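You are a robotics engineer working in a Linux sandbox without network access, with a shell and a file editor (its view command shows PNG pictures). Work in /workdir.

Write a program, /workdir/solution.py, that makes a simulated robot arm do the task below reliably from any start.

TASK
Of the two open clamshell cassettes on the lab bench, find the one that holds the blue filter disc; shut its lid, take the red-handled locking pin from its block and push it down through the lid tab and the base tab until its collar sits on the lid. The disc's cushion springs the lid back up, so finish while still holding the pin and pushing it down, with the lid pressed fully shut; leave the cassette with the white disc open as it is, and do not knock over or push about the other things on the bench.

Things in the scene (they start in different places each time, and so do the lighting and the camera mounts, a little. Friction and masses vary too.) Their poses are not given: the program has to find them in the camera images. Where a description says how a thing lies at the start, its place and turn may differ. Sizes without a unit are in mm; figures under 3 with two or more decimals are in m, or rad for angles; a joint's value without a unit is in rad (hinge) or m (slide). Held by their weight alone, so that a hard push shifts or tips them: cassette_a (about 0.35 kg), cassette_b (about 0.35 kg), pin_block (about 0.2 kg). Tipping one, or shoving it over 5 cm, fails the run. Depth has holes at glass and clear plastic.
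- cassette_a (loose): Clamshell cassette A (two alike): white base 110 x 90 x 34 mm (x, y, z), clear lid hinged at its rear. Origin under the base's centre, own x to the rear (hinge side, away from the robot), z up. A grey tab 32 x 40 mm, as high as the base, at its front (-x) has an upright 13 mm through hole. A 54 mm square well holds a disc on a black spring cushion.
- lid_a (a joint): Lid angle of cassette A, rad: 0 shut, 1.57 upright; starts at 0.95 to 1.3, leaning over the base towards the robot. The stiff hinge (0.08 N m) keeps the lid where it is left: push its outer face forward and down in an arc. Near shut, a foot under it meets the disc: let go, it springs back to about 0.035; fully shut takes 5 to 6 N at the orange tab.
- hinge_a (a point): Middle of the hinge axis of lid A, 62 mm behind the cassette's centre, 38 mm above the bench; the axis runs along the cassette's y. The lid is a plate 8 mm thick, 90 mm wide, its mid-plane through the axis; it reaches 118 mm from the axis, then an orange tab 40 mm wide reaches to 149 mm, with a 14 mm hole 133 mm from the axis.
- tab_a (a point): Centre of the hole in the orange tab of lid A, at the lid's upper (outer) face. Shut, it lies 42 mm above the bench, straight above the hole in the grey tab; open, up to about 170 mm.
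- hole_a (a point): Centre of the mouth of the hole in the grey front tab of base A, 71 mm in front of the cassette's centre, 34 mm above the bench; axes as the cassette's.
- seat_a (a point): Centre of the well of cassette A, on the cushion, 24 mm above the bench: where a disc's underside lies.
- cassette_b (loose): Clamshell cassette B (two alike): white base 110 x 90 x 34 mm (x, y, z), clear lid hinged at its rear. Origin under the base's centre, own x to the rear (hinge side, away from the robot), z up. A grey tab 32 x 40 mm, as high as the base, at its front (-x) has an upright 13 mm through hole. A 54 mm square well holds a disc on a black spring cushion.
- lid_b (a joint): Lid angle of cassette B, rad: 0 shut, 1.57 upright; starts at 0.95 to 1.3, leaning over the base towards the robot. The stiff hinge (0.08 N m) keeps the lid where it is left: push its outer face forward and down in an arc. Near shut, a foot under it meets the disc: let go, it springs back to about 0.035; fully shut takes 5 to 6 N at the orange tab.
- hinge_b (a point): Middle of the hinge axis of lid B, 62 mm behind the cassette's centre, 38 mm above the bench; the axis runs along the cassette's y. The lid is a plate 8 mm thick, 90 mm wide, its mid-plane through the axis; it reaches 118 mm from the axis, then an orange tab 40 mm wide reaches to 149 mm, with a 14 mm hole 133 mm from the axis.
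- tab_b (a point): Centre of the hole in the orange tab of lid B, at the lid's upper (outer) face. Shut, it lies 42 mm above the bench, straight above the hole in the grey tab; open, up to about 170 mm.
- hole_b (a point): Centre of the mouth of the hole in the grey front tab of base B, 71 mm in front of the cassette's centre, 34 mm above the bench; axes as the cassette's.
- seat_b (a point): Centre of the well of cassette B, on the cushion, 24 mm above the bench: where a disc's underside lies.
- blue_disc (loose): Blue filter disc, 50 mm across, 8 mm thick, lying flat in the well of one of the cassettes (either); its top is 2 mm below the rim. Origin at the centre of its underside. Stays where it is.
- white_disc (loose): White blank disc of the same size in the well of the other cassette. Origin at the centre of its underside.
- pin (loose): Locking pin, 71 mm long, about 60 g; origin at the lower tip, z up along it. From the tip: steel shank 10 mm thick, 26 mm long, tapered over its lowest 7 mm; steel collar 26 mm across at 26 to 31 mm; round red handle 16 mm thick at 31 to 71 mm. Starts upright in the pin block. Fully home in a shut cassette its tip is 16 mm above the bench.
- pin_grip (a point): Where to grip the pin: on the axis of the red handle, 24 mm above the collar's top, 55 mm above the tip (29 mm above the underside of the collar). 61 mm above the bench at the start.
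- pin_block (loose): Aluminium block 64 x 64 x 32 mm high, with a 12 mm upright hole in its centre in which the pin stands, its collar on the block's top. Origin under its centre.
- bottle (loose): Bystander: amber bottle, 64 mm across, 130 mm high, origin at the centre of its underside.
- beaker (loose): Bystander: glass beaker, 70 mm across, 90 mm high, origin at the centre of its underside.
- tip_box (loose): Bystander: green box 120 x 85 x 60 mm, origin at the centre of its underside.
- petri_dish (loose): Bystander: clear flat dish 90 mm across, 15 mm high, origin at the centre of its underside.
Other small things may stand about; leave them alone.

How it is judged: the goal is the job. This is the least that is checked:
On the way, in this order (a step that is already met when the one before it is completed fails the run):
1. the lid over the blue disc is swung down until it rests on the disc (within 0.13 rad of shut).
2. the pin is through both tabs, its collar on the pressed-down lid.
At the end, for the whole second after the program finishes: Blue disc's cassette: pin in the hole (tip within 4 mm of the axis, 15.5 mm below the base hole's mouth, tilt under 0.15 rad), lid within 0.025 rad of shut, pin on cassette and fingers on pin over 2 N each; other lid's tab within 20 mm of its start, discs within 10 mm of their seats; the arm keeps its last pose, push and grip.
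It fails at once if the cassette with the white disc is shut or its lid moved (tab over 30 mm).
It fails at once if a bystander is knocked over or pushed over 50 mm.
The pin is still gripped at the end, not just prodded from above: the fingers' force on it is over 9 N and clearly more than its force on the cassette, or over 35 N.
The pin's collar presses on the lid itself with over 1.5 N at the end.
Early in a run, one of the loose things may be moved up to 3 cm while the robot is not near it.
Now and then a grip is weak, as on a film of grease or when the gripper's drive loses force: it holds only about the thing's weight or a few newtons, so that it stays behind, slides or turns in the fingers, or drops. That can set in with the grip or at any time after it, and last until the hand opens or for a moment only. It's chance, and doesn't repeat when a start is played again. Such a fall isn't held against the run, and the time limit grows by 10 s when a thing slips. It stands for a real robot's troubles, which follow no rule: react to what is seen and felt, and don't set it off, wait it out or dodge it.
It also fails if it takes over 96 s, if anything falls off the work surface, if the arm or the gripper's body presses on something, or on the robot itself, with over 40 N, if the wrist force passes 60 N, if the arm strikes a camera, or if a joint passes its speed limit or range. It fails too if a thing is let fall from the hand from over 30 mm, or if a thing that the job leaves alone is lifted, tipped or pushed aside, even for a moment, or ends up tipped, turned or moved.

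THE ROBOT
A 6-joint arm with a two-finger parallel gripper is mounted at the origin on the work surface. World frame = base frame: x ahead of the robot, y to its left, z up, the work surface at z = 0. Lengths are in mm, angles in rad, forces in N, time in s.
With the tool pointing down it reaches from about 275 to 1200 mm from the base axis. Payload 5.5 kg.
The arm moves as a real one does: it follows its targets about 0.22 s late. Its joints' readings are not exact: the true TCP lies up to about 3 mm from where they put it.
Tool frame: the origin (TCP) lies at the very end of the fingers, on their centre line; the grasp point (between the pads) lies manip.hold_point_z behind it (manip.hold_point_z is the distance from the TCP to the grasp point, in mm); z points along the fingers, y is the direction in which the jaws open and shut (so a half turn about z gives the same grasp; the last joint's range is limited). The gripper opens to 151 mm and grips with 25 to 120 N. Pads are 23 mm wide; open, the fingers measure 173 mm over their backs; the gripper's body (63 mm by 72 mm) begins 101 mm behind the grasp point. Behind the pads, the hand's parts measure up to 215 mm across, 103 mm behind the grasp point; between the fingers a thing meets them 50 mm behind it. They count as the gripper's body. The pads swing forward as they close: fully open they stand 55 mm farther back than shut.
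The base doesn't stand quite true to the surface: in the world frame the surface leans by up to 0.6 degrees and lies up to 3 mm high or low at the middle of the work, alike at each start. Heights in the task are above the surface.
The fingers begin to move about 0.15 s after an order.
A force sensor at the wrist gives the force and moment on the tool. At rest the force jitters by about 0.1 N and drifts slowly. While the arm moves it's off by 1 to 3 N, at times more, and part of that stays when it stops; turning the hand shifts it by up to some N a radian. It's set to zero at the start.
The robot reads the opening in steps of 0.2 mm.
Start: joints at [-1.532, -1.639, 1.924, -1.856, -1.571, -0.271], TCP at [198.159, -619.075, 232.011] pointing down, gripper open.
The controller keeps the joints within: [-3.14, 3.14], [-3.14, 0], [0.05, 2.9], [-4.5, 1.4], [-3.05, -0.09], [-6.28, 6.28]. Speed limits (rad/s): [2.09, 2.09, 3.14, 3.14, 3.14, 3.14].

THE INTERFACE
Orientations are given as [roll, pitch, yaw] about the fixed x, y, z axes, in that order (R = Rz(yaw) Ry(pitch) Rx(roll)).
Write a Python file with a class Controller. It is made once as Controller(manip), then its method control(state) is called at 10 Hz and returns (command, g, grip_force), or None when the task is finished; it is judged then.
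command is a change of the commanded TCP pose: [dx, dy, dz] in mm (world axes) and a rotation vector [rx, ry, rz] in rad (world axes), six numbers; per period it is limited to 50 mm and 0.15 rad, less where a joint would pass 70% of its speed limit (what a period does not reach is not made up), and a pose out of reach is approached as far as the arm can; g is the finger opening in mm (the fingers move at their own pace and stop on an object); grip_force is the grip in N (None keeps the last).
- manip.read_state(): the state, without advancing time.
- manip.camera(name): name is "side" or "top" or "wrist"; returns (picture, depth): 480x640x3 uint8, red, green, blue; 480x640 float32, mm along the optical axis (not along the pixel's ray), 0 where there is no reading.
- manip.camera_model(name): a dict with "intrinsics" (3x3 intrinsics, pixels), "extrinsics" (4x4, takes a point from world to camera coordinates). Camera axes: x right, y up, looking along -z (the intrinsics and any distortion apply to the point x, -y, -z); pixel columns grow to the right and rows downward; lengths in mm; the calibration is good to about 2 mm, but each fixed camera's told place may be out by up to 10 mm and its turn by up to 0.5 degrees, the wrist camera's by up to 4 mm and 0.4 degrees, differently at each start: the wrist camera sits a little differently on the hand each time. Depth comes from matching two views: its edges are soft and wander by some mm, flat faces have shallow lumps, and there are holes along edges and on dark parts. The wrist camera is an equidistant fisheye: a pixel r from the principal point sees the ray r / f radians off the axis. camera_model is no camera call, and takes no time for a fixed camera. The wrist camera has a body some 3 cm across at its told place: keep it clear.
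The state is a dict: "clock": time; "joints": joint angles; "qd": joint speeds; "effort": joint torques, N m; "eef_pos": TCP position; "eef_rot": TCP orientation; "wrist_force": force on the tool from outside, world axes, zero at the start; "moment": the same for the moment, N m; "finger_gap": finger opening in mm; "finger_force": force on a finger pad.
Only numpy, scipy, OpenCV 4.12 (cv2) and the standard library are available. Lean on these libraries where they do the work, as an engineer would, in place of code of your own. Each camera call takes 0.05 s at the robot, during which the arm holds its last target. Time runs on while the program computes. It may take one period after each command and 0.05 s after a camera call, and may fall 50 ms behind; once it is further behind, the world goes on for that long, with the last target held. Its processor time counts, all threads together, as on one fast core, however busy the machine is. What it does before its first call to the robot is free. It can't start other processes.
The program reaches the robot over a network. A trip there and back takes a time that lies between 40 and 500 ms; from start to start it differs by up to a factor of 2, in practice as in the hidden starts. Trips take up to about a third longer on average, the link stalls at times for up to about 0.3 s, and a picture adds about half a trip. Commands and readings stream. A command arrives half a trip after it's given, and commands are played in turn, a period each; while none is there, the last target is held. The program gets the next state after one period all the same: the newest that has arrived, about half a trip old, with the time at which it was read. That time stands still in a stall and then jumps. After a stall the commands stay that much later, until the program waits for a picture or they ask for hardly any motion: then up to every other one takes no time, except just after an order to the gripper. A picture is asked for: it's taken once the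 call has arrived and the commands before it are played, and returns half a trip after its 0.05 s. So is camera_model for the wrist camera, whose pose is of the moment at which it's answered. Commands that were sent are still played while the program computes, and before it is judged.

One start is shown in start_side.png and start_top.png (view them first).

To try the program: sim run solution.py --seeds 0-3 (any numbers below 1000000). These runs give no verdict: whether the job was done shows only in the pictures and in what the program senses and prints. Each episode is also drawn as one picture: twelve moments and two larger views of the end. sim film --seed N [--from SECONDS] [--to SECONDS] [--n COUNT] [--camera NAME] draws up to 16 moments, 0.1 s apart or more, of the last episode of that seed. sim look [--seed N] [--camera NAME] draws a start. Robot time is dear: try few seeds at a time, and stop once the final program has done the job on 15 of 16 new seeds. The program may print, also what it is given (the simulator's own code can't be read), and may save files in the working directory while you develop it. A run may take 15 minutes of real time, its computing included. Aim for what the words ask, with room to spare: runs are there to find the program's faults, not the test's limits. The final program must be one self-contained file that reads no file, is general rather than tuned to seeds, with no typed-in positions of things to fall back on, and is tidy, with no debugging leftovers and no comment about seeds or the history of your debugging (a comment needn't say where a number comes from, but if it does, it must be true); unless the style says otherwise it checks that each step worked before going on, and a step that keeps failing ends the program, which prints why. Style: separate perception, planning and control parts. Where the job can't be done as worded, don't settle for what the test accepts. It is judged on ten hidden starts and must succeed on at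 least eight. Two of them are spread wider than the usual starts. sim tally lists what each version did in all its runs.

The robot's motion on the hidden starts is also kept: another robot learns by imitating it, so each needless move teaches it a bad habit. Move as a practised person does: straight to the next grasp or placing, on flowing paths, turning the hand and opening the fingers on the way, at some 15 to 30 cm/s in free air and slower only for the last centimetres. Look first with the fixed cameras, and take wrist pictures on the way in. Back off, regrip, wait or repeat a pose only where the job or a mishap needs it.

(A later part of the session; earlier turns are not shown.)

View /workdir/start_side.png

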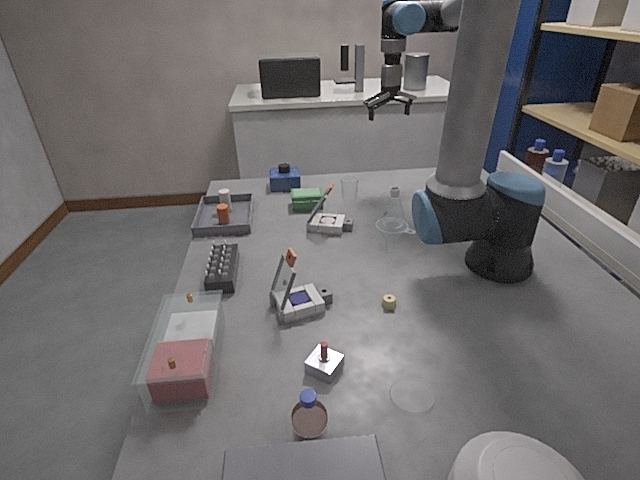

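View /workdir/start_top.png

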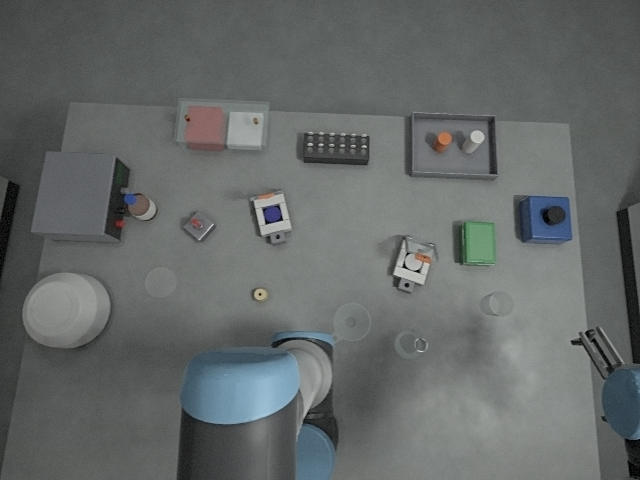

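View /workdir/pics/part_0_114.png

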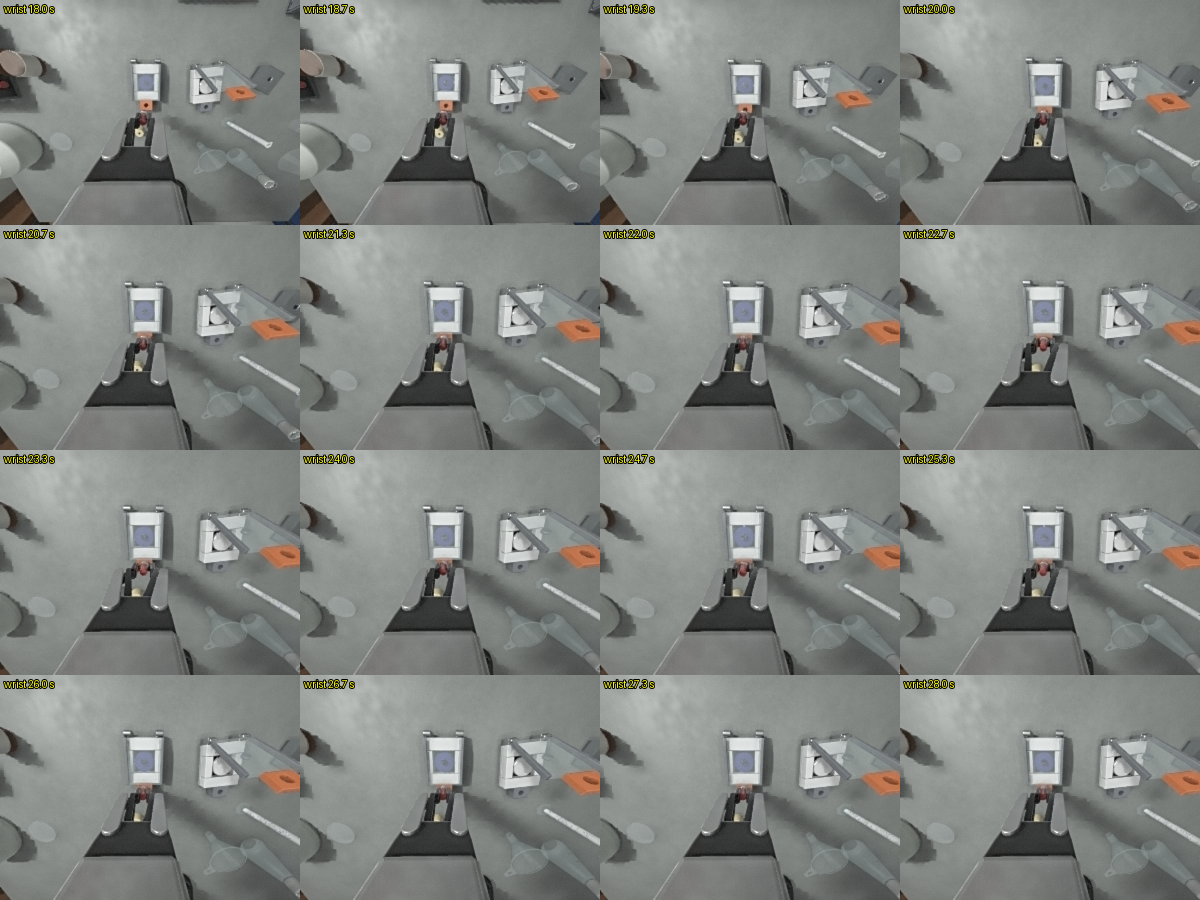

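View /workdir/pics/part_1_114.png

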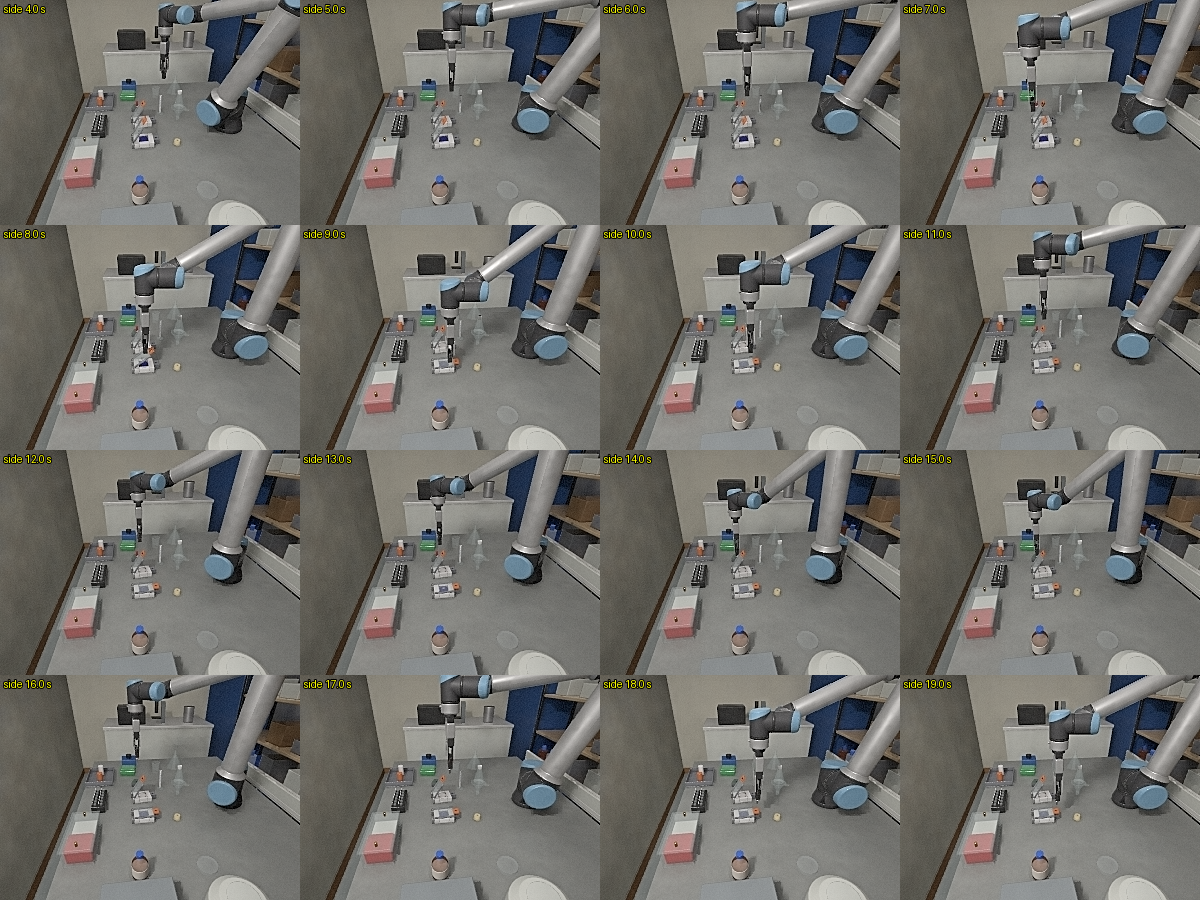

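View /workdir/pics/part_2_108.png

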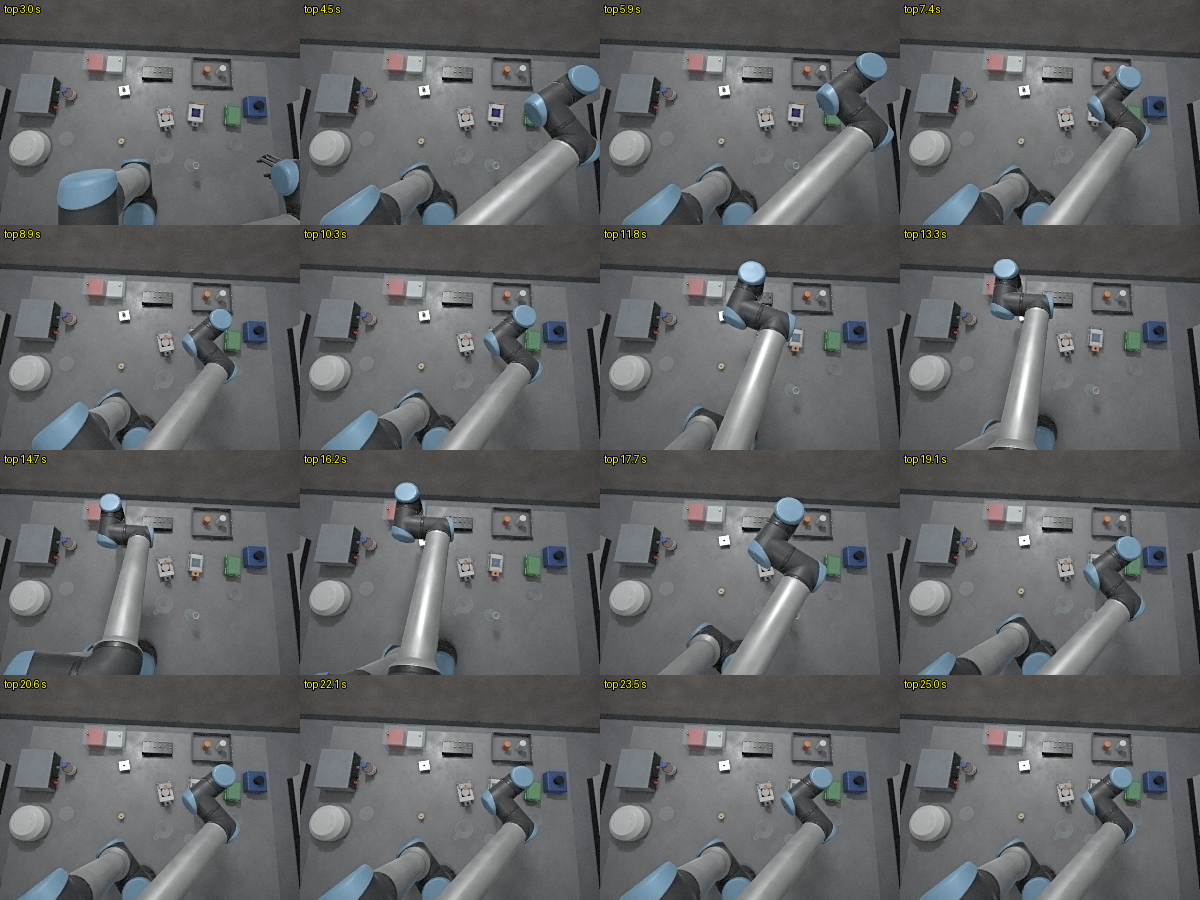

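```bash
cd /workdir; cp solution.py /tmp/validated.py; cat > press_tail.py <<'E'

def inject(s,st,c):
    if c is None: return c
    if G['tag']=='press_home' and not G.get('d'): G['d']=1;G['n']=1
    if G.get('n'):
        if c[1]>1: G['n']=0
        else: return c[0],16.,c[2]
    return c
E
cat solution.py dbg_tail.py press_tail.py > press.py; sim run press.py --seeds 114 | grep -v "^    0.0 " | tee /tmp/o; python3 - <<'E'
import sys,re;sys.path[:0]=['/tmp','/workdir']
from t import *
log,vs=load(re.search(r'name (\S+)',open('/tmp/o').read())[1]);t=log[-1][1]['clock'];show(log,t-3.2,t)
E
```

```text
seed 114: ran (23.98 s, 0.19 s of it while the program computed)
  peaks (forces smoothed over 0.04 s; joint_speed as a share of its limit): {'wrist_N': 15.43, 'joint_speed': 0.28}
  printed:
    name 564_-291 [  86.79   14.64 -223.67]
    5.7 locate_cassette -> Cassette(origin=array([561.5 , 118.5 ,  -0.33]), yaw=np.float64(0.0), score=0.5754184722900391, lid_angle=1.0298211388150833) 
    8.3-9.0 creep_down True pose [523.07 118.5   42.84   0.     0.  ] z 43.8 F [-0.32  0.2   2.21] gap 0.0 ff 1
    0.0-9.0 shut_lid  pose [523.07 118.5   42.84   0.     0.  ] z 43.8 F [-0.32  0.2   2.21] gap 0.0 ff 1
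    12.7 measure_free_pin -> (array([ 572.24, -280.84,    3.5 ]), array([0., 0., 1.])) 
    12.7-14.5 grasp  pose [ 572.24 -280.84   40.5     0.      0.  ] z 41.1 F [-0.21  0.37  6.02] gap 13.4 ff 50
    18.5 measure_held_pin -> (array([-0.51,  0.  , 37.48]), array([ 0.01,  0.  , -1.  ])) ('exp', array([ 0., -0., 37.]))
    18.5 locate_lid_hole -> [487.83 116.42  44.16] 
    14.5-19.3 enter_hole  pose [487.97 116.42  78.15   0.    -0.01] z 103.8 F [-0.12 -0.09 -0.07] gap 13.4 ff 50
    19.3-21.6 feel_down  pose [487.97 116.42  50.51   0.    -0.01] z 56.9 F [-0.86 -0.33  0.12] gap 13.4 ff 50
    21.6-22.1 creep_down True pose [487.97 116.42  50.49   0.    -0.01] z 51.4 F [-2.93 -0.05 11.42] gap 13.4 ff 51
    19.3-22.4 press_home  pose [487.97 116.42  50.49   0.    -0.01] z 51.3 F [-3.66  0.12 14.75] gap 13.4 ff 52
    Done: the pin is home and pressed down with 15 N.
    tip height 16.0
seed 114 drawn, picture: /workdir/pics/film_42_114.png
1 run
enter_hole 19.17 [487.97 116.42  80.61   0.    -0.01] [485.27 117.25 113.02] [ 0.2   0.3  -0.41] 13.4 49.6
enter_hole 19.27 [487.97 116.42  78.15   0.    -0.01] [486.78 116.79 103.77] [-0.21  0.14 -0.58] 13.4 49.6
feel_down 19.38 [487.97 116.42  78.15   0.    -0.01] [487.42 116.59  96.14] [-0.16  0.3  -0.81] 13.4 49.6
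feel_down 19.47 [487.97 116.42  78.15   0.    -0.01] [487.68 116.49  90.51] [-0.13  0.25 -0.58] 13.4 49.6
feel_down 19.57 [487.97 116.42  78.15   0.    -0.01] [487.82 116.45  85.37] [-0.42  0.14 -0.57] 13.4 49.6
feel_down 19.68 [487.97 116.42  76.87   0.    -0.01] [487.84 116.45  81.79] [-0.12  0.69 -0.7 ] 13.4 49.6
feel_down 19.77 [487.97 116.42  74.77   0.    -0.01] [487.82 116.45  79.84] [-0.63  0.36 -1.09] 13.4 49.6
feel_down 19.88 [487.97 116.42  72.67   0.    -0.01] [487.88 116.45  78.8 ] [-0.46  0.2  -0.74] 13.4 49.6
feel_down 19.98 [487.97 116.42  70.57   0.    -0.01] [487.9  116.43  78.37] [-0.4   0.27 -0.42] 13.4 49.6
feel_down 20.06 [487.97 116.42  69.87   0.    -0.01] [487.94 116.43  77.91] [ 0.05  0.25 -0.65] 13.4 49.6
feel_down 20.18 [487.97 116.42  69.41   0.    -0.01] [487.97 116.43  76.59] [-0.45  0.33 -0.83] 13.4 49.6
feel_down 20.27 [487.97 116.42  68.09   0.    -0.01] [487.96 116.43  75.06] [-0.38  0.35 -0.59] 13.4 49.6
feel_down 20.36 [487.97 116.42  66.56   0.    -0.01] [487.94 116.43  73.33] [-0.18  0.42 -0.2 ] 13.4 49.6
feel_down 20.48 [487.97 116.42  64.83   0.    -0.01] [487.9  116.43  71.45] [-0.28  0.07 -0.59] 13.4 49.6
feel_down 20.57 [487.97 116.42  62.95   0.    -0.01] [487.9  116.43  70.45] [-0.51  0.24 -0.66] 13.4 49.6
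feel_down 20.68 [487.97 116.42  61.95   0.    -0.01] [487.93 116.43  69.37] [-0.37  0.35 -0.38] 13.4 49.6
feel_down 20.77 [487.97 116.42  60.87   0.    -0.01] [487.94 116.43  68.16] [-0.01  0.34 -0.49] 13.4 49.6
feel_down 20.88 [487.97 116.42  59.66   0.    -0.01] [487.94 116.43  66.7 ] [-0.33  0.4  -0.69] 13.4 49.6
feel_down 20.98 [487.97 116.42  58.2    0.    -0.01] [487.93 116.44  65.07] [-0.1   0.74 -0.37] 13.4 49.6
feel_down 21.07 [487.97 116.42  56.57   0.    -0.01] [487.91 116.43  63.57] [-0.14  0.1  -0.66] 13.4 49.6
feel_down 21.18 [487.97 116.42  55.07   0.    -0.01] [487.9  116.42  62.31] [-0.9  -0.16 -0.47] 13.4 49.6
feel_down 21.27 [487.97 116.42  53.81   0.    -0.01] [487.85 116.41  61.05] [-0.62 -0.15 -0.45] 13.4 49.6
feel_down 21.38 [487.97 116.42  52.55   0.    -0.01] [487.87 116.41  59.77] [-0.55  0.16 -0.3 ] 13.4 49.6
feel_down 21.48 [487.97 116.42  51.27   0.    -0.01] [487.86 116.41  58.34] [-0.7  -0.02 -0.51] 13.4 49.6
feel_down 21.57 [487.97 116.42  50.51   0.    -0.01] [487.87 116.41  56.86] [-0.95 -0.1  -0.38] 13.4 49.6
creep_down 21.68 [487.97 116.42  50.51   0.    -0.01] [487.93 116.4   55.51] [-1.17  0.21  1.34] 13.4 49.9
creep_down 21.77 [487.97 116.42  50.51   0.    -0.01] [487.98 116.4   54.21] [-1.4  -0.14  1.84] 13.4 50.0
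creep_down 21.88 [487.97 116.42  50.51   0.    -0.01] [488.01 116.39  52.96] [-2.  -0.1  2.8] 13.4 50.1
creep_down 21.98 [487.97 116.42  50.51   0.    -0.01] [488.04 116.38  51.9 ] [-1.92 -0.06  3.86] 13.4 50.2
creep_down 22.07 [487.97 116.42  50.49   0.    -0.01] [488.28 116.36  51.43] [-3.02  0.18 10.91] 13.4 51.1
creep_down 22.18 [487.97 116.42  50.49   0.    -0.01] [488.58 116.35  51.37] [-3.47  0.27 12.79] 13.4 51.5
creep_down 22.27 [487.97 116.42  50.49   0.    -0.01] [488.68 116.34  51.33] [-3.65  0.37 14.  ] 13.4 51.6
creep_down 22.36 [487.97 116.42  50.49   0.    -0.01] [488.72 116.33  51.31] [-3.75  0.35 14.24] 13.4 51.7
```

```bash
cat > /tmp/e.py <<'E'
from ed import *
edit([('''            if arm.grips_firmly and arm.force[2] > PUSH_FORCE - 1 and abs(arm.height - home[2]) < tolerance:
                return
''','''            if arm.grips_firmly and arm.height > home[2] - tolerance:
                if arm.force[2] > PUSH_FORCE - 1 and arm.height < home[2] + tolerance:
                    return
                continue  # the grip is sound, so push on
'''),
('''        for _ in range(5):
            home =''','''        for _ in range(6):
            home ='''),
])
E
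cd /tmp && python3 e.py; cd /workdir; sed -i "s/G\['tag'\]=='press_home'/G['tag']=='feel_down'/" press_tail.py; cat >> press_tail.py <<'E'
_s=Job.survey
def sv(s):
    _s(s);k=1 if s.pin_start[1]>0 else -1
    s.pin_start=s.pin_start+[21,21*k,0];s.cassette.origin=s.cassette.origin+[21*k,21,0]
Job.survey=sv
E
cat solution.py dbg_tail.py press_tail.py > press.py; sim run press.py --seeds 114-115 | grep -v "^    0.0 "
```

```text
seed 114: ran (26.52 s, 0.21 s of it while the program computed)
  peaks (forces smoothed over 0.04 s; joint_speed as a share of its limit): {'wrist_N': 24.27, 'joint_speed': 0.29}
  printed:
    name 585_-312 [  86.79   14.64 -223.67]
    5.8 locate_cassette -> Cassette(origin=array([561.5 , 118.5 ,  -0.37]), yaw=np.float64(0.0), score=0.5957019329071045, lid_angle=1.0266431622757068) 
    8.4-9.1 creep_down True pose [523.07 118.5   42.79   0.     0.  ] z 43.8 F [-0.14  0.11  2.23] gap 0.0 ff 1
    0.0-9.1 shut_lid  pose [523.07 118.5   42.79   0.     0.  ] z 43.8 F [-0.14  0.11  2.23] gap 0.0 ff 1
    12.9 measure_free_pin -> (array([ 573.52, -278.56,    3.25]), array([0., 0., 1.])) 
    12.9-14.7 grasp  pose [ 573.52 -278.56   40.25   -0.25    0.  ] z 40.9 F [ 0.11 -0.04  3.95] gap 13.4 ff 50
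    18.7 measure_held_pin -> (array([-0.84,  0.  , 37.2 ]), array([ 0.01,  0.  , -1.  ])) ('exp', array([ 0., -0., 37.]))
    18.7 locate_lid_hole -> [487.84 116.39  44.23] 
    14.7-19.5 enter_hole  pose [488.4  116.39  77.94   0.    -0.01] z 105.1 F [-0.03 -0.01 -0.5 ] gap 15.2 ff 15
    19.5-21.8 feel_down  pose [488.4  116.39  50.19   0.    -0.01] z 57.0 F [0.09 0.27 1.23] gap 15.9 ff 1
    22.1-22.7 release  pose [488.4  116.39  50.19   0.    -0.01] z 50.2 F [0.17 0.15 0.46] gap 30.0 ff 0
    Trying again: the grip gave way under the push
    22.7-23.8 grasp  pose [487.84 116.39  55.23   0.     0.  ] z 55.2 F [0.06 0.12 0.59] gap 13.2 ff 51
    23.8-24.1 feel_down  pose [487.84 116.39  49.98   0.     0.  ] z 55.3 F [0.24 0.12 0.49] gap 13.2 ff 51
    24.1-24.6 creep_down True pose [487.84 116.39  49.98   0.     0.  ] z 51.5 F [-3.11  0.2  16.98] gap 13.2 ff 53
    19.5-24.9 press_home  pose [487.84 116.39  49.98   0.     0.  ] z 51.4 F [-5.32  0.21 23.44] gap 13.2 ff 54
    Done: the pin is home and pressed down with 23 N.
    tip height 16.6
seed 115: ran (26.45 s, 0.15 s of it while the program computed)
  peaks (forces smoothed over 0.04 s; joint_speed as a share of its limit): {'wrist_N': 26.27, 'joint_speed': 0.29}
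  printed:
    name 494_162 [  84.     15.25 -226.08]
    4.5 locate_cassette -> Cassette(origin=array([ 505.5 , -289.5 ,   -3.39]), yaw=np.float64(-0.07), score=0.5805314779281616, lid_angle=1.2306132005400434) 
    7.2-7.6 creep_down True pose [ 467.17 -286.81   40.28   -0.07    0.  ] z 43.1 F [1.58 0.7  2.18] gap 0.0 ff 1
    0.0-7.6 shut_lid  pose [ 467.17 -286.81   40.28   -0.07    0.  ] z 43.1 F [1.58 0.7  2.18] gap 0.0 ff 1
    11.4 measure_free_pin -> (array([475.63, 141.  ,   2.45]), array([0., 0., 1.])) 
    11.4-13.2 grasp  pose [475.63 141.    39.45  -0.07   0.  ] z 40.0 F [-1.93  0.3   9.5 ] gap 13.4 ff 50
    17.0 measure_held_pin -> (array([ 0.74,  0.  , 37.  ]), array([-0.01,  0.  , -1.  ])) ('exp', array([ 0., -0., 37.]))
    17.0 locate_lid_hole -> [ 430.28 -285.06   42.27] 
    13.2-17.8 enter_hole  pose [ 429.9  -285.04   75.77   -0.07    0.01] z 96.9 F [-0.06 -0.56 -0.53] gap 13.4 ff 50
    19.9-21.9 creep_down False pose [ 429.9  -285.04   47.5    -0.07    0.01] z 49.0 F [-0.07 -0.18  1.61] gap 15.9 ff 1
    17.8-22.0 feel_down  pose [ 429.9  -285.04   47.5    -0.07    0.01] z 48.7 F [-0.01 -0.31  1.8 ] gap 15.9 ff 1
    22.3-22.8 release  pose [ 429.9  -285.04   47.5    -0.07    0.01] z 47.5 F [ 0.03 -0.02  0.51] gap 29.2 ff 0
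    Trying again: the grip gave way under the push
    22.8-23.9 grasp  pose [ 430.28 -285.06   53.27   -0.07    0.  ] z 53.2 F [-0.09 -0.11  0.78] gap 13.4 ff 51
    23.9-24.2 feel_down  pose [ 430.28 -285.06   47.94   -0.07    0.  ] z 53.3 F [-0.04 -0.18  0.79] gap 13.4 ff 51
    24.2-24.6 creep_down True pose [ 430.28 -285.06   47.94   -0.07    0.  ] z 49.7 F [-2.82  2.12 17.45] gap 13.4 ff 53
    17.8-24.9 press_home  pose [ 430.28 -285.06   47.94   -0.07    0.  ] z 49.4 F [-4.53  3.58 25.58] gap 13.4 ff 54
    Done: the pin is home and pressed down with 26 N.
    tip height 16.7
seed 114 drawn, picture: /workdir/pics/film_44_114.png
seed 115 drawn, picture: /workdir/pics/film_44_115.png
2 run
```

```bash
cd /workdir; sim run solution.py --seeds 200-215 | grep -v -e drawn -e printed: ; python3 - <<'E'
import cv2,numpy as np,glob
for n,r in (('a',range(200,208)),('b',range(208,216))):
    im=[]
    for s in r:
        f=cv2.imread(glob.glob('pics/film_*_%d.png'%s)[0]);x=np.hstack([f[675:1000,0:600],f[740:1065,680:1120]]).copy();cv2.putText(x,str(s),(5,25),0,.8,(0,255,255),2);im.append(x)
    cv2.imwrite('/tmp/%s.png'%n,np.vstack([np.hstack(im[i:i+2]) for i in range(0,8,2)]))
E
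```

View /tmp/a.png

View /tmp/b.png

```text
seed 200: ran (20.89 s, 0.25 s of it while the program computed)
  peaks (forces smoothed over 0.04 s; joint_speed as a share of its limit): {'wrist_N': 15.99, 'joint_speed': 0.23}
    Done: the pin is home and pressed down with 16 N.
seed 201: ran (27.9 s, 0.2 s of it while the program computed)
  peaks (forces smoothed over 0.04 s; joint_speed as a share of its limit): {'wrist_N': 21.95, 'joint_speed': 0.25}
    Trying again: the pin slipped out of the fingers
    Done: the pin is home and pressed down with 20 N.
seed 202: ran (19.82 s, 0.31 s of it while the program computed)
  peaks (forces smoothed over 0.04 s; joint_speed as a share of its limit): {'wrist_N': 17.57, 'joint_speed': 0.25}
    Done: the pin is home and pressed down with 17 N.
seed 203: ran (27.22 s, 0.25 s of it while the program computed)
  peaks (forces smoothed over 0.04 s; joint_speed as a share of its limit): {'wrist_N': 18.21, 'joint_speed': 0.24}
    Trying again: the pin slipped out of the fingers
    Done: the pin is home and pressed down with 15 N.
seed 204: ran (22.07 s, 0.16 s of it while the program computed)
  peaks (forces smoothed over 0.04 s; joint_speed as a share of its limit): {'wrist_N': 20.48, 'joint_speed': 0.3}
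    Done: the pin is home and pressed down with 18 N.
seed 205: ran (23.64 s, 0.26 s of it while the program computed)
  peaks (forces smoothed over 0.04 s; joint_speed as a share of its limit): {'wrist_N': 21.95, 'joint_speed': 0.29}
    Done: the pin is home and pressed down with 19 N.
seed 206: ran (21.93 s, 0.17 s of it while the program computed)
  peaks (forces smoothed over 0.04 s; joint_speed as a share of its limit): {'wrist_N': 22.82, 'joint_speed': 0.28}
    Done: the pin is home and pressed down with 18 N.
seed 207: ran (23.02 s, 0.2 s of it while the program computed)
  peaks (forces smoothed over 0.04 s; joint_speed as a share of its limit): {'wrist_N': 37.34, 'joint_speed': 0.26}
    Done: the pin is home and pressed down with 23 N.
seed 208: ran (22.67 s, 0.21 s of it while the program computed)
  peaks (forces smoothed over 0.04 s; joint_speed as a share of its limit): {'wrist_N': 19.65, 'joint_speed': 0.26}
    Done: the pin is home and pressed down with 16 N.
seed 209: ran (23.09 s, 0.28 s of it while the program computed)
  peaks (forces smoothed over 0.04 s; joint_speed as a share of its limit): {'wrist_N': 18.14, 'joint_speed': 0.27}
    Done: the pin is home and pressed down with 15 N.
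seed 210: ran (22.39 s, 0.14 s of it while the program computed)
  peaks (forces smoothed over 0.04 s; joint_speed as a share of its limit): {'wrist_N': 22.47, 'joint_speed': 0.22}
    Done: the pin is home and pressed down with 21 N.
seed 211: ran (26.85 s, 0.15 s of it while the program computed)
  peaks (forces smoothed over 0.04 s; joint_speed as a share of its limit): {'wrist_N': 16.77, 'joint_speed': 0.29}
    Trying again: the pin slipped out of the fingers
    Done: the pin is home and pressed down with 16 N.
seed 212: ran (21.23 s, 0.28 s of it while the program computed)
  peaks (forces smoothed over 0.04 s; joint_speed as a share of its limit): {'wrist_N': 18.09, 'joint_speed': 0.24}
    Done: the pin is home and pressed down with 16 N.
seed 213: ran (21.02 s, 0.2 s of it while the program computed)
  peaks (forces smoothed over 0.04 s; joint_speed as a share of its limit): {'wrist_N': 19.59, 'joint_speed': 0.35}
    Done: the pin is home and pressed down with 18 N.
seed 214: ran (22.51 s, 0.17 s of it while the program computed)
  peaks (forces smoothed over 0.04 s; joint_speed as a share of its limit): {'wrist_N': 19.73, 'joint_speed': 0.27}
    Done: the pin is home and pressed down with 19 N.
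seed 215: ran (21.25 s, 0.17 s of it while the program computed)
  peaks (forces smoothed over 0.04 s; joint_speed as a share of its limit): {'wrist_N': 15.92, 'joint_speed': 0.23}
    Done: the pin is home and pressed down with 14 N.
16 run
```

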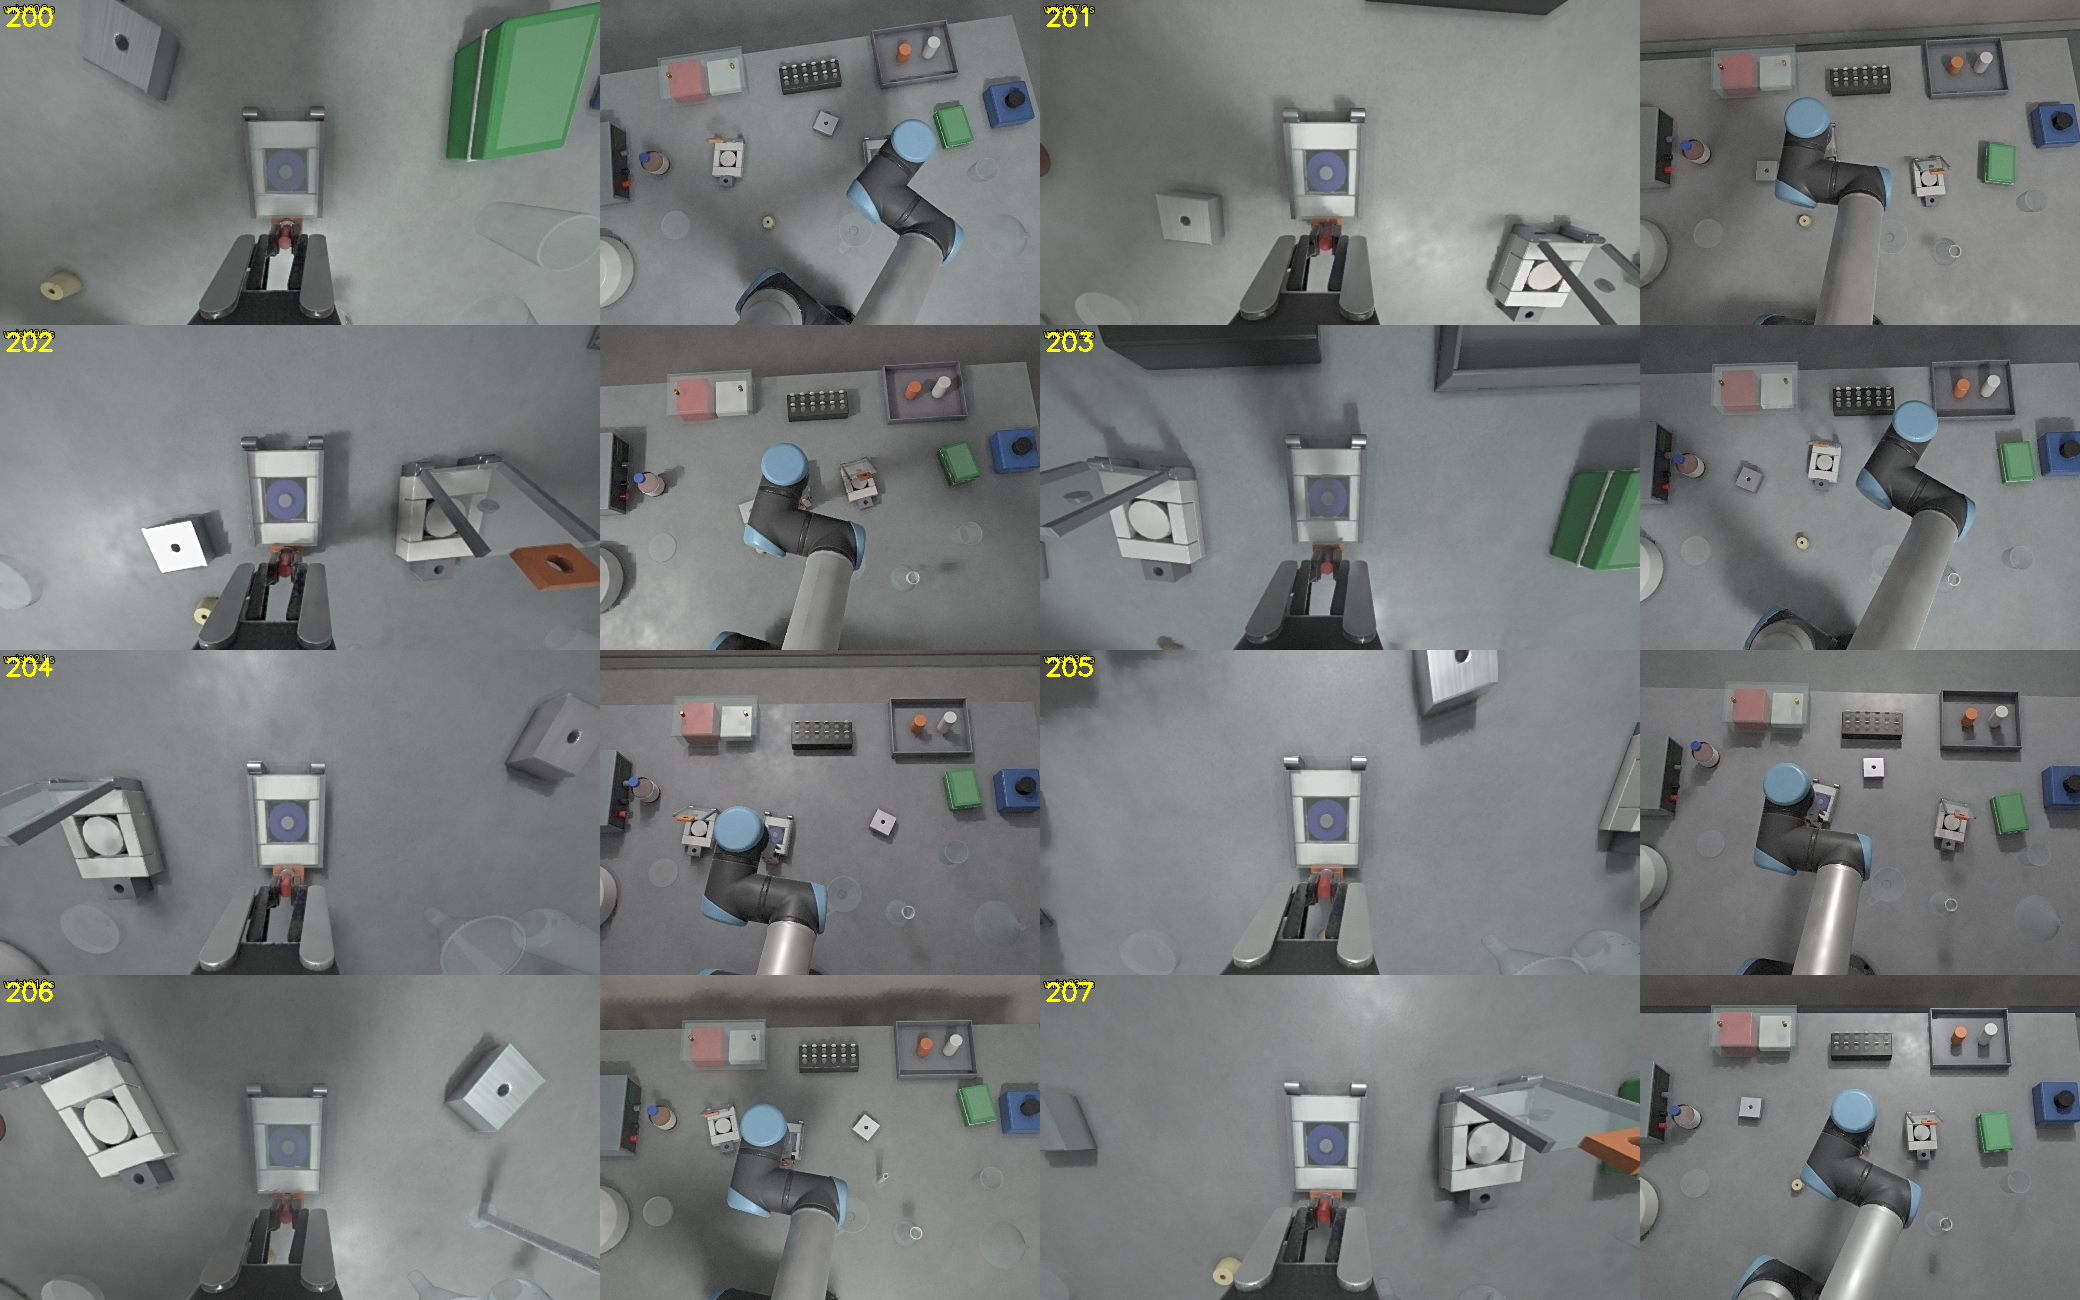

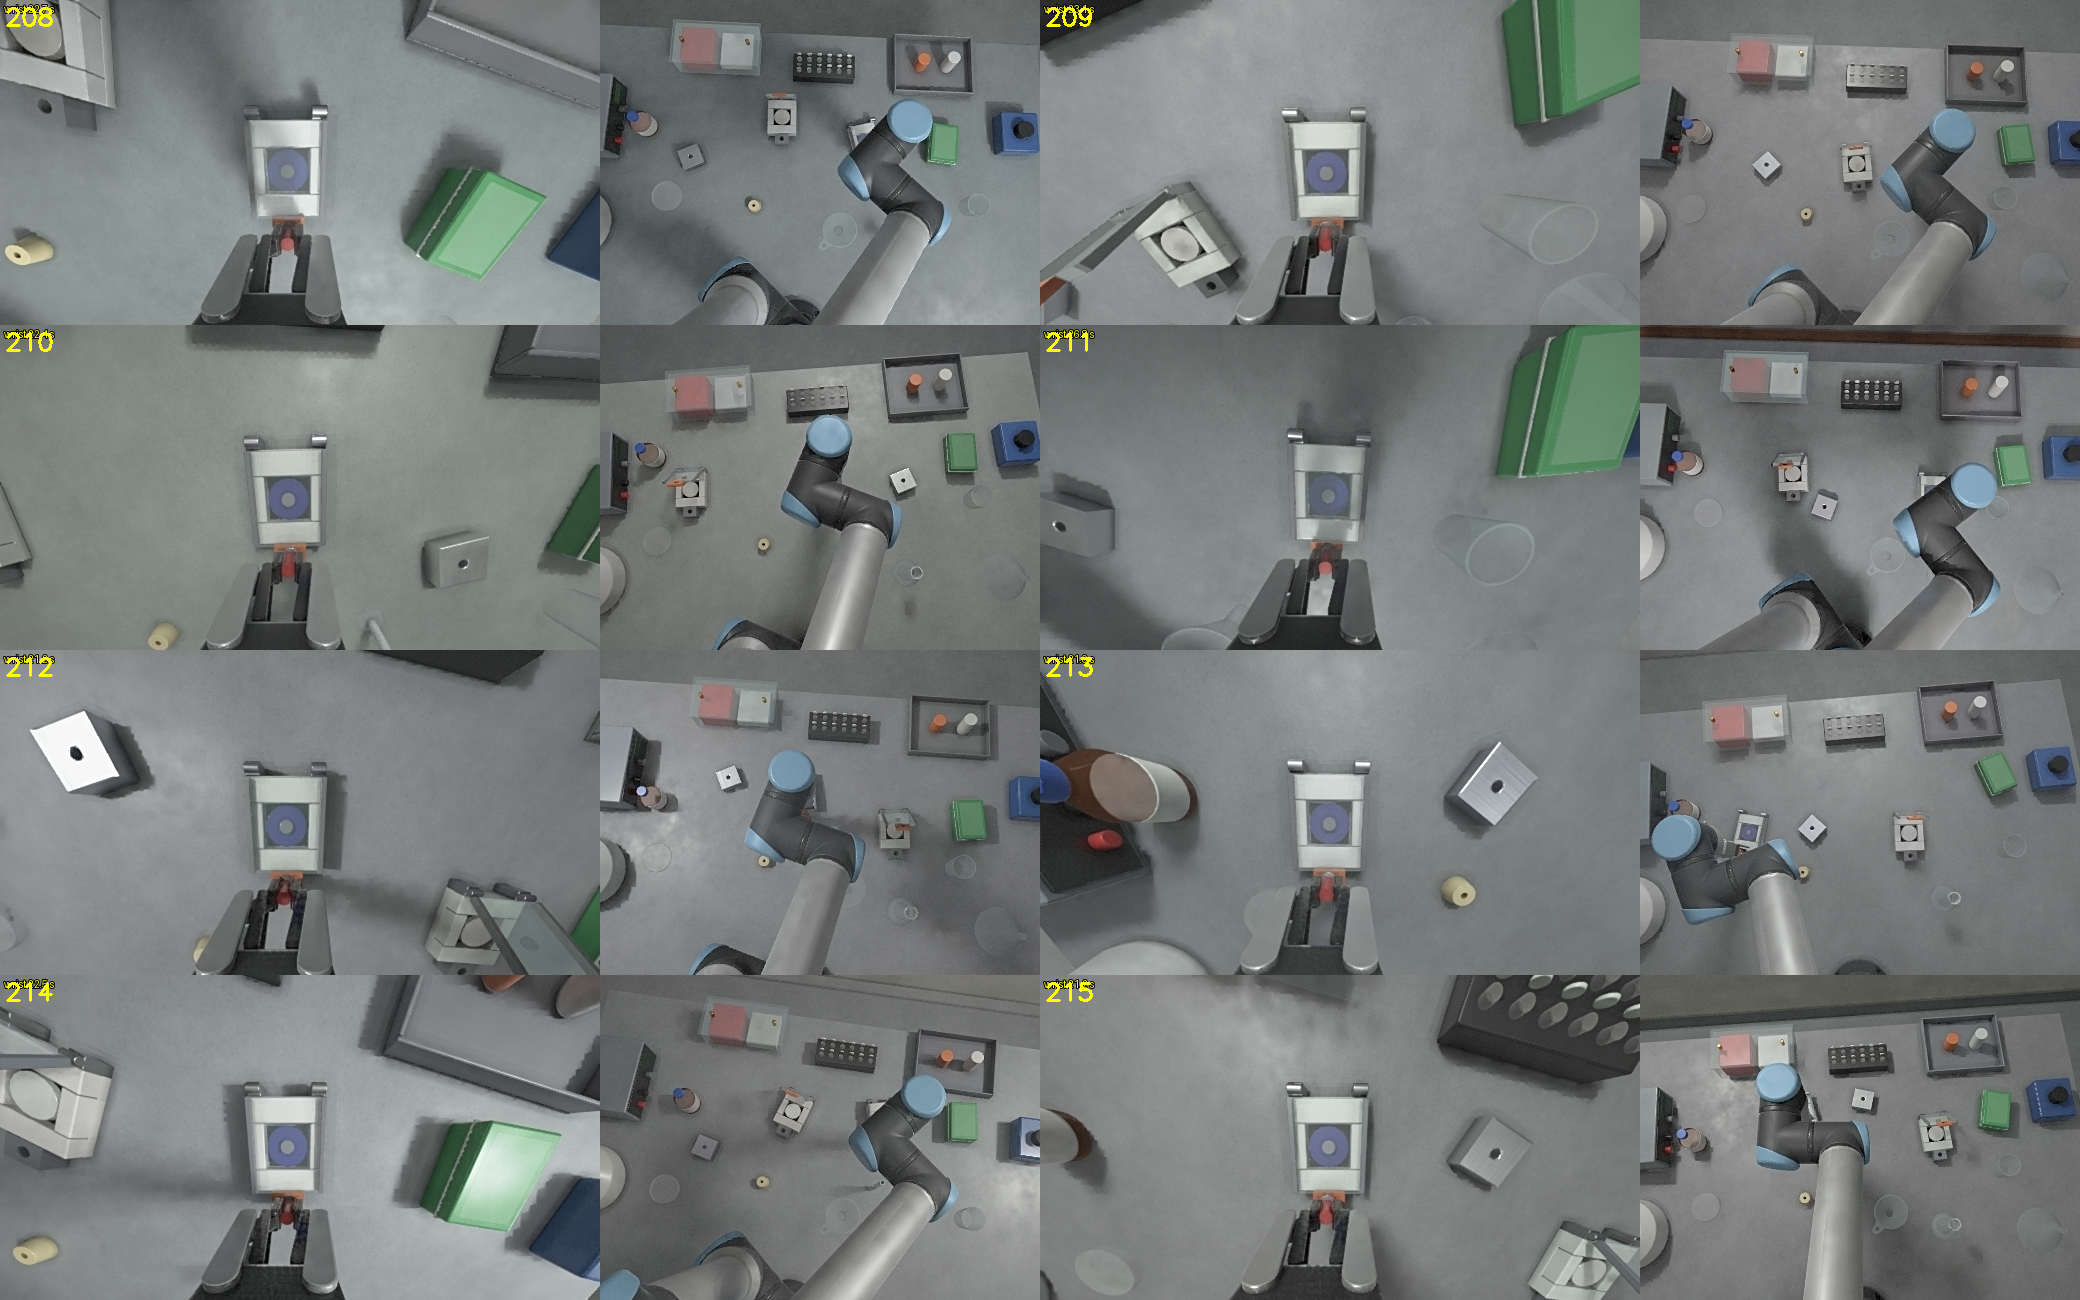

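```bash
cd /workdir; for s in 201 203 211; do sim film --seed $s --from 13 --to 20 --n 8 --camera wrist; done > /tmp/l; python3 -c "
import cv2,numpy as np
cv2.imwrite('/tmp/a.png',np.vstack([cv2.imread(l.split()[1]) for l in open('/tmp/l')]))"
mkdir -p dev; mv data *_tail.py dbg.py drop.py dump.py ex.py miss.py press.py slid.py dev/; rm -rf __pycache__; grep -nE "seed|open\(|pickle" solution.py; ls; sim tally | tail -8
```

View /tmp/a.png

```text
dev
pics
solution.py
start_side.png
start_top.png
version 5, drop.py: 2 runs, on seeds 11-12; peak wrist force 22 N, highest fall 158 mm, largest shift of a thing to be left alone 0 mm
version 6, drop.py: 4 runs, on seeds 2-4,20; peak wrist force 28 N, highest fall 68 mm, largest shift of a thing to be left alone 2 mm
version 7, slid.py: 2 runs, on seeds 3-4; peak wrist force 19 N, highest fall 0 mm, largest shift of a thing to be left alone 0 mm
version 8, miss.py: 2 runs, on seeds 3-4; peak wrist force 21 N, highest fall 0 mm, largest shift of a thing to be left alone 0 mm
version 9, solution.py: 16 runs, on seeds 100-115; peak wrist force 25 N, highest fall 0 mm, largest shift of a thing to be left alone 0 mm
version 10, press.py: 1 runs, on seeds 114; peak wrist force 15 N, highest fall 0 mm, largest shift of a thing to be left alone 0 mm
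version 11, press.py: 2 runs, on seeds 114-115; peak wrist force 26 N, highest fall 0 mm, largest shift of a thing to be left alone 0 mm
version 12, solution.py as it stands: 16 runs, on seeds 200-215; peak wrist force 37 N, highest fall 0 mm, largest shift of a thing to be left alone 1 mm
```

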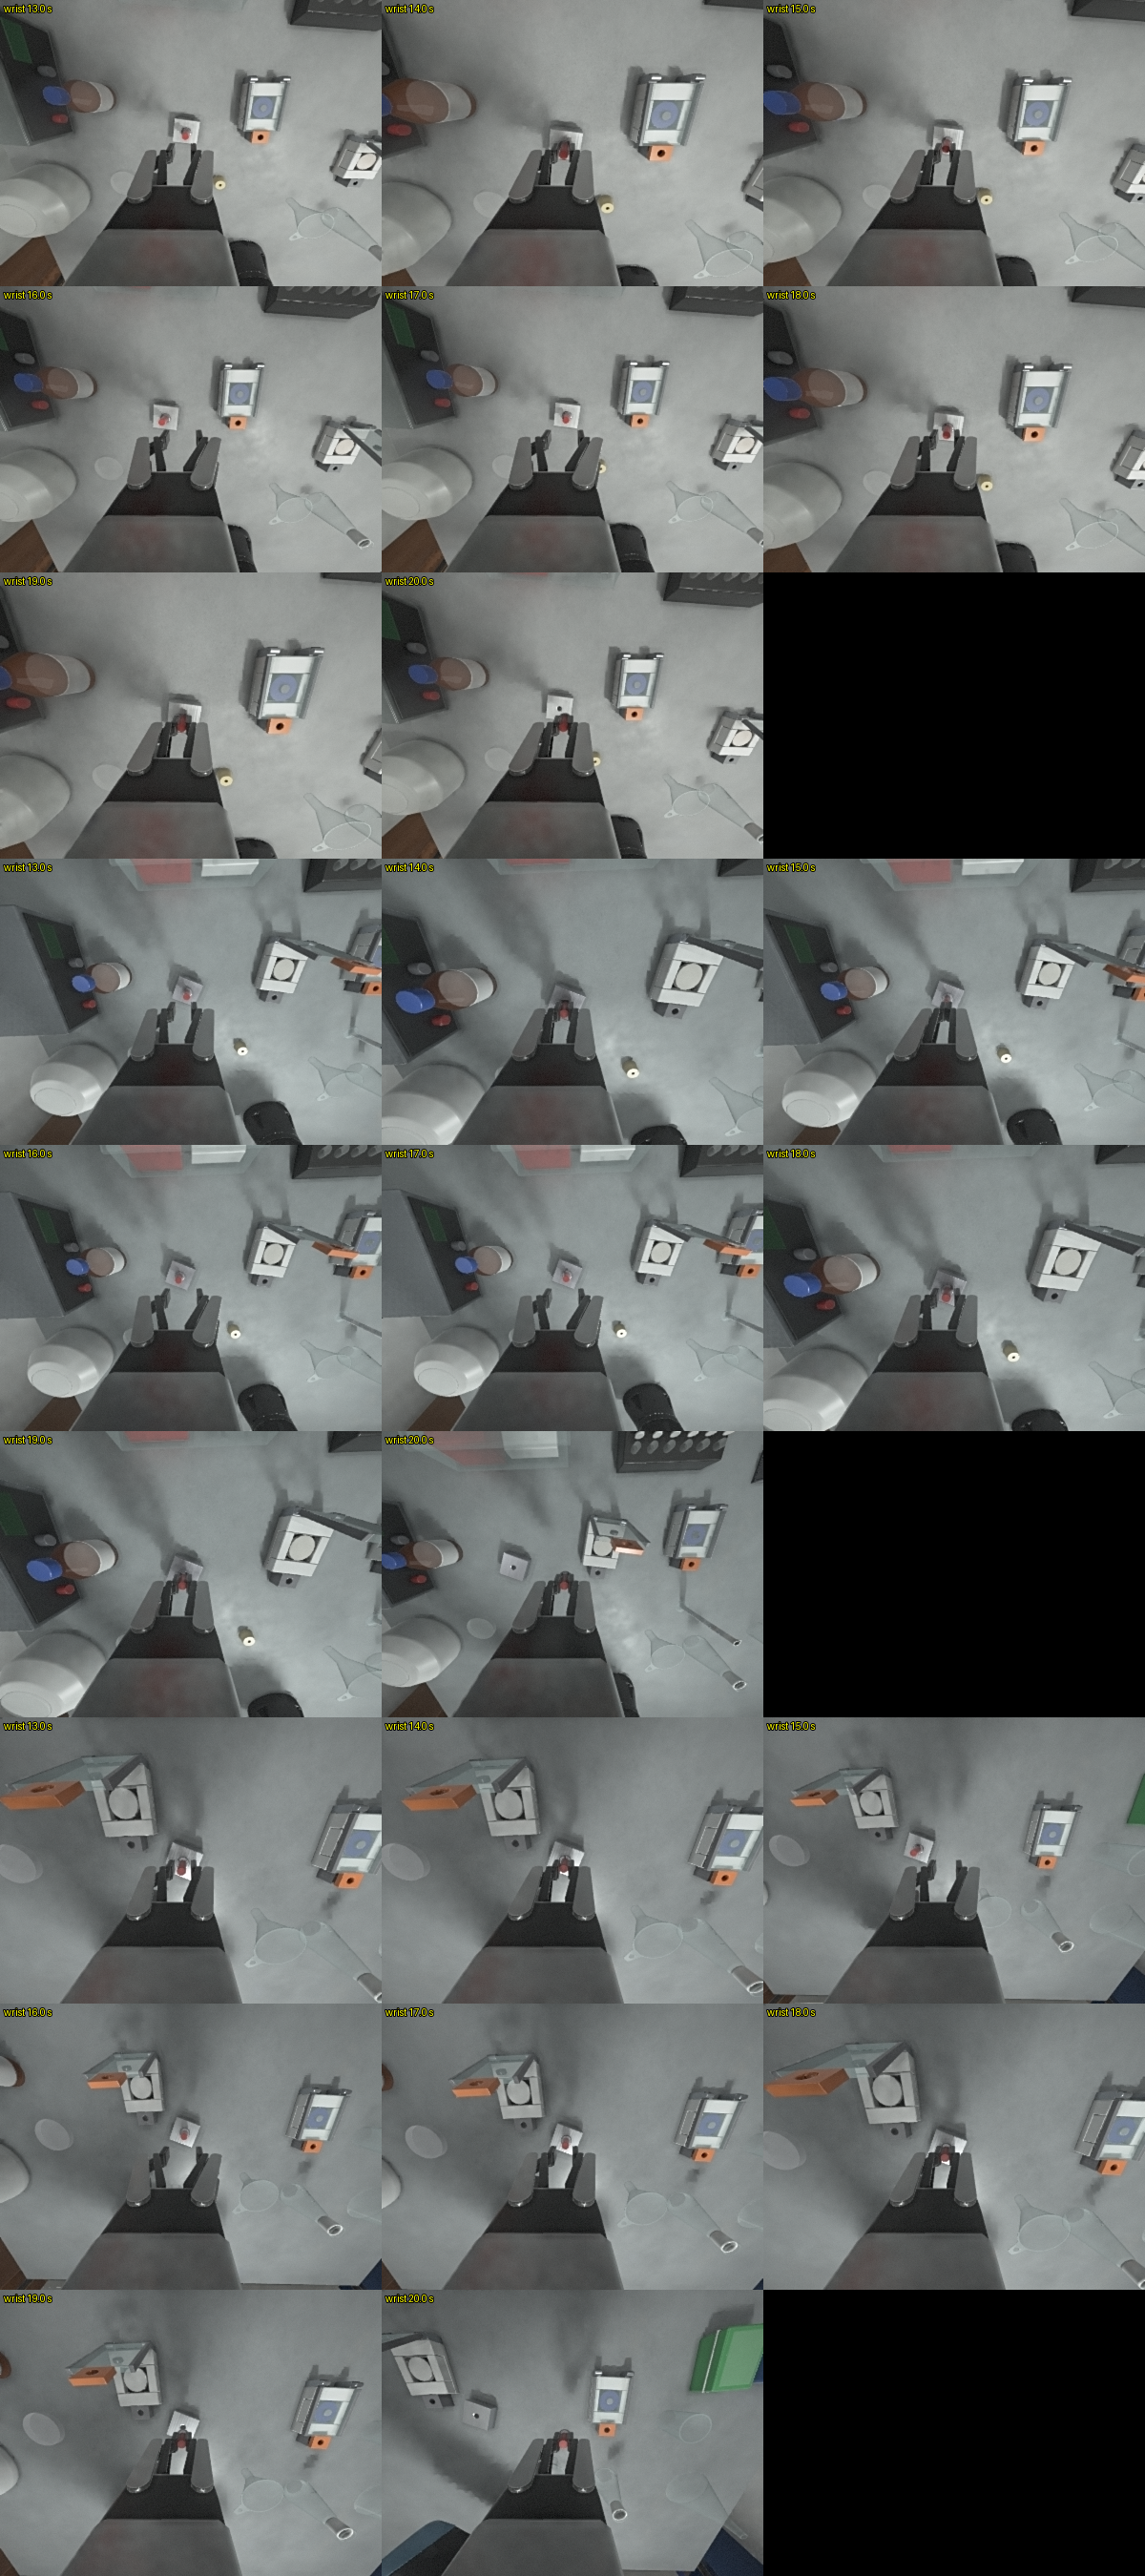

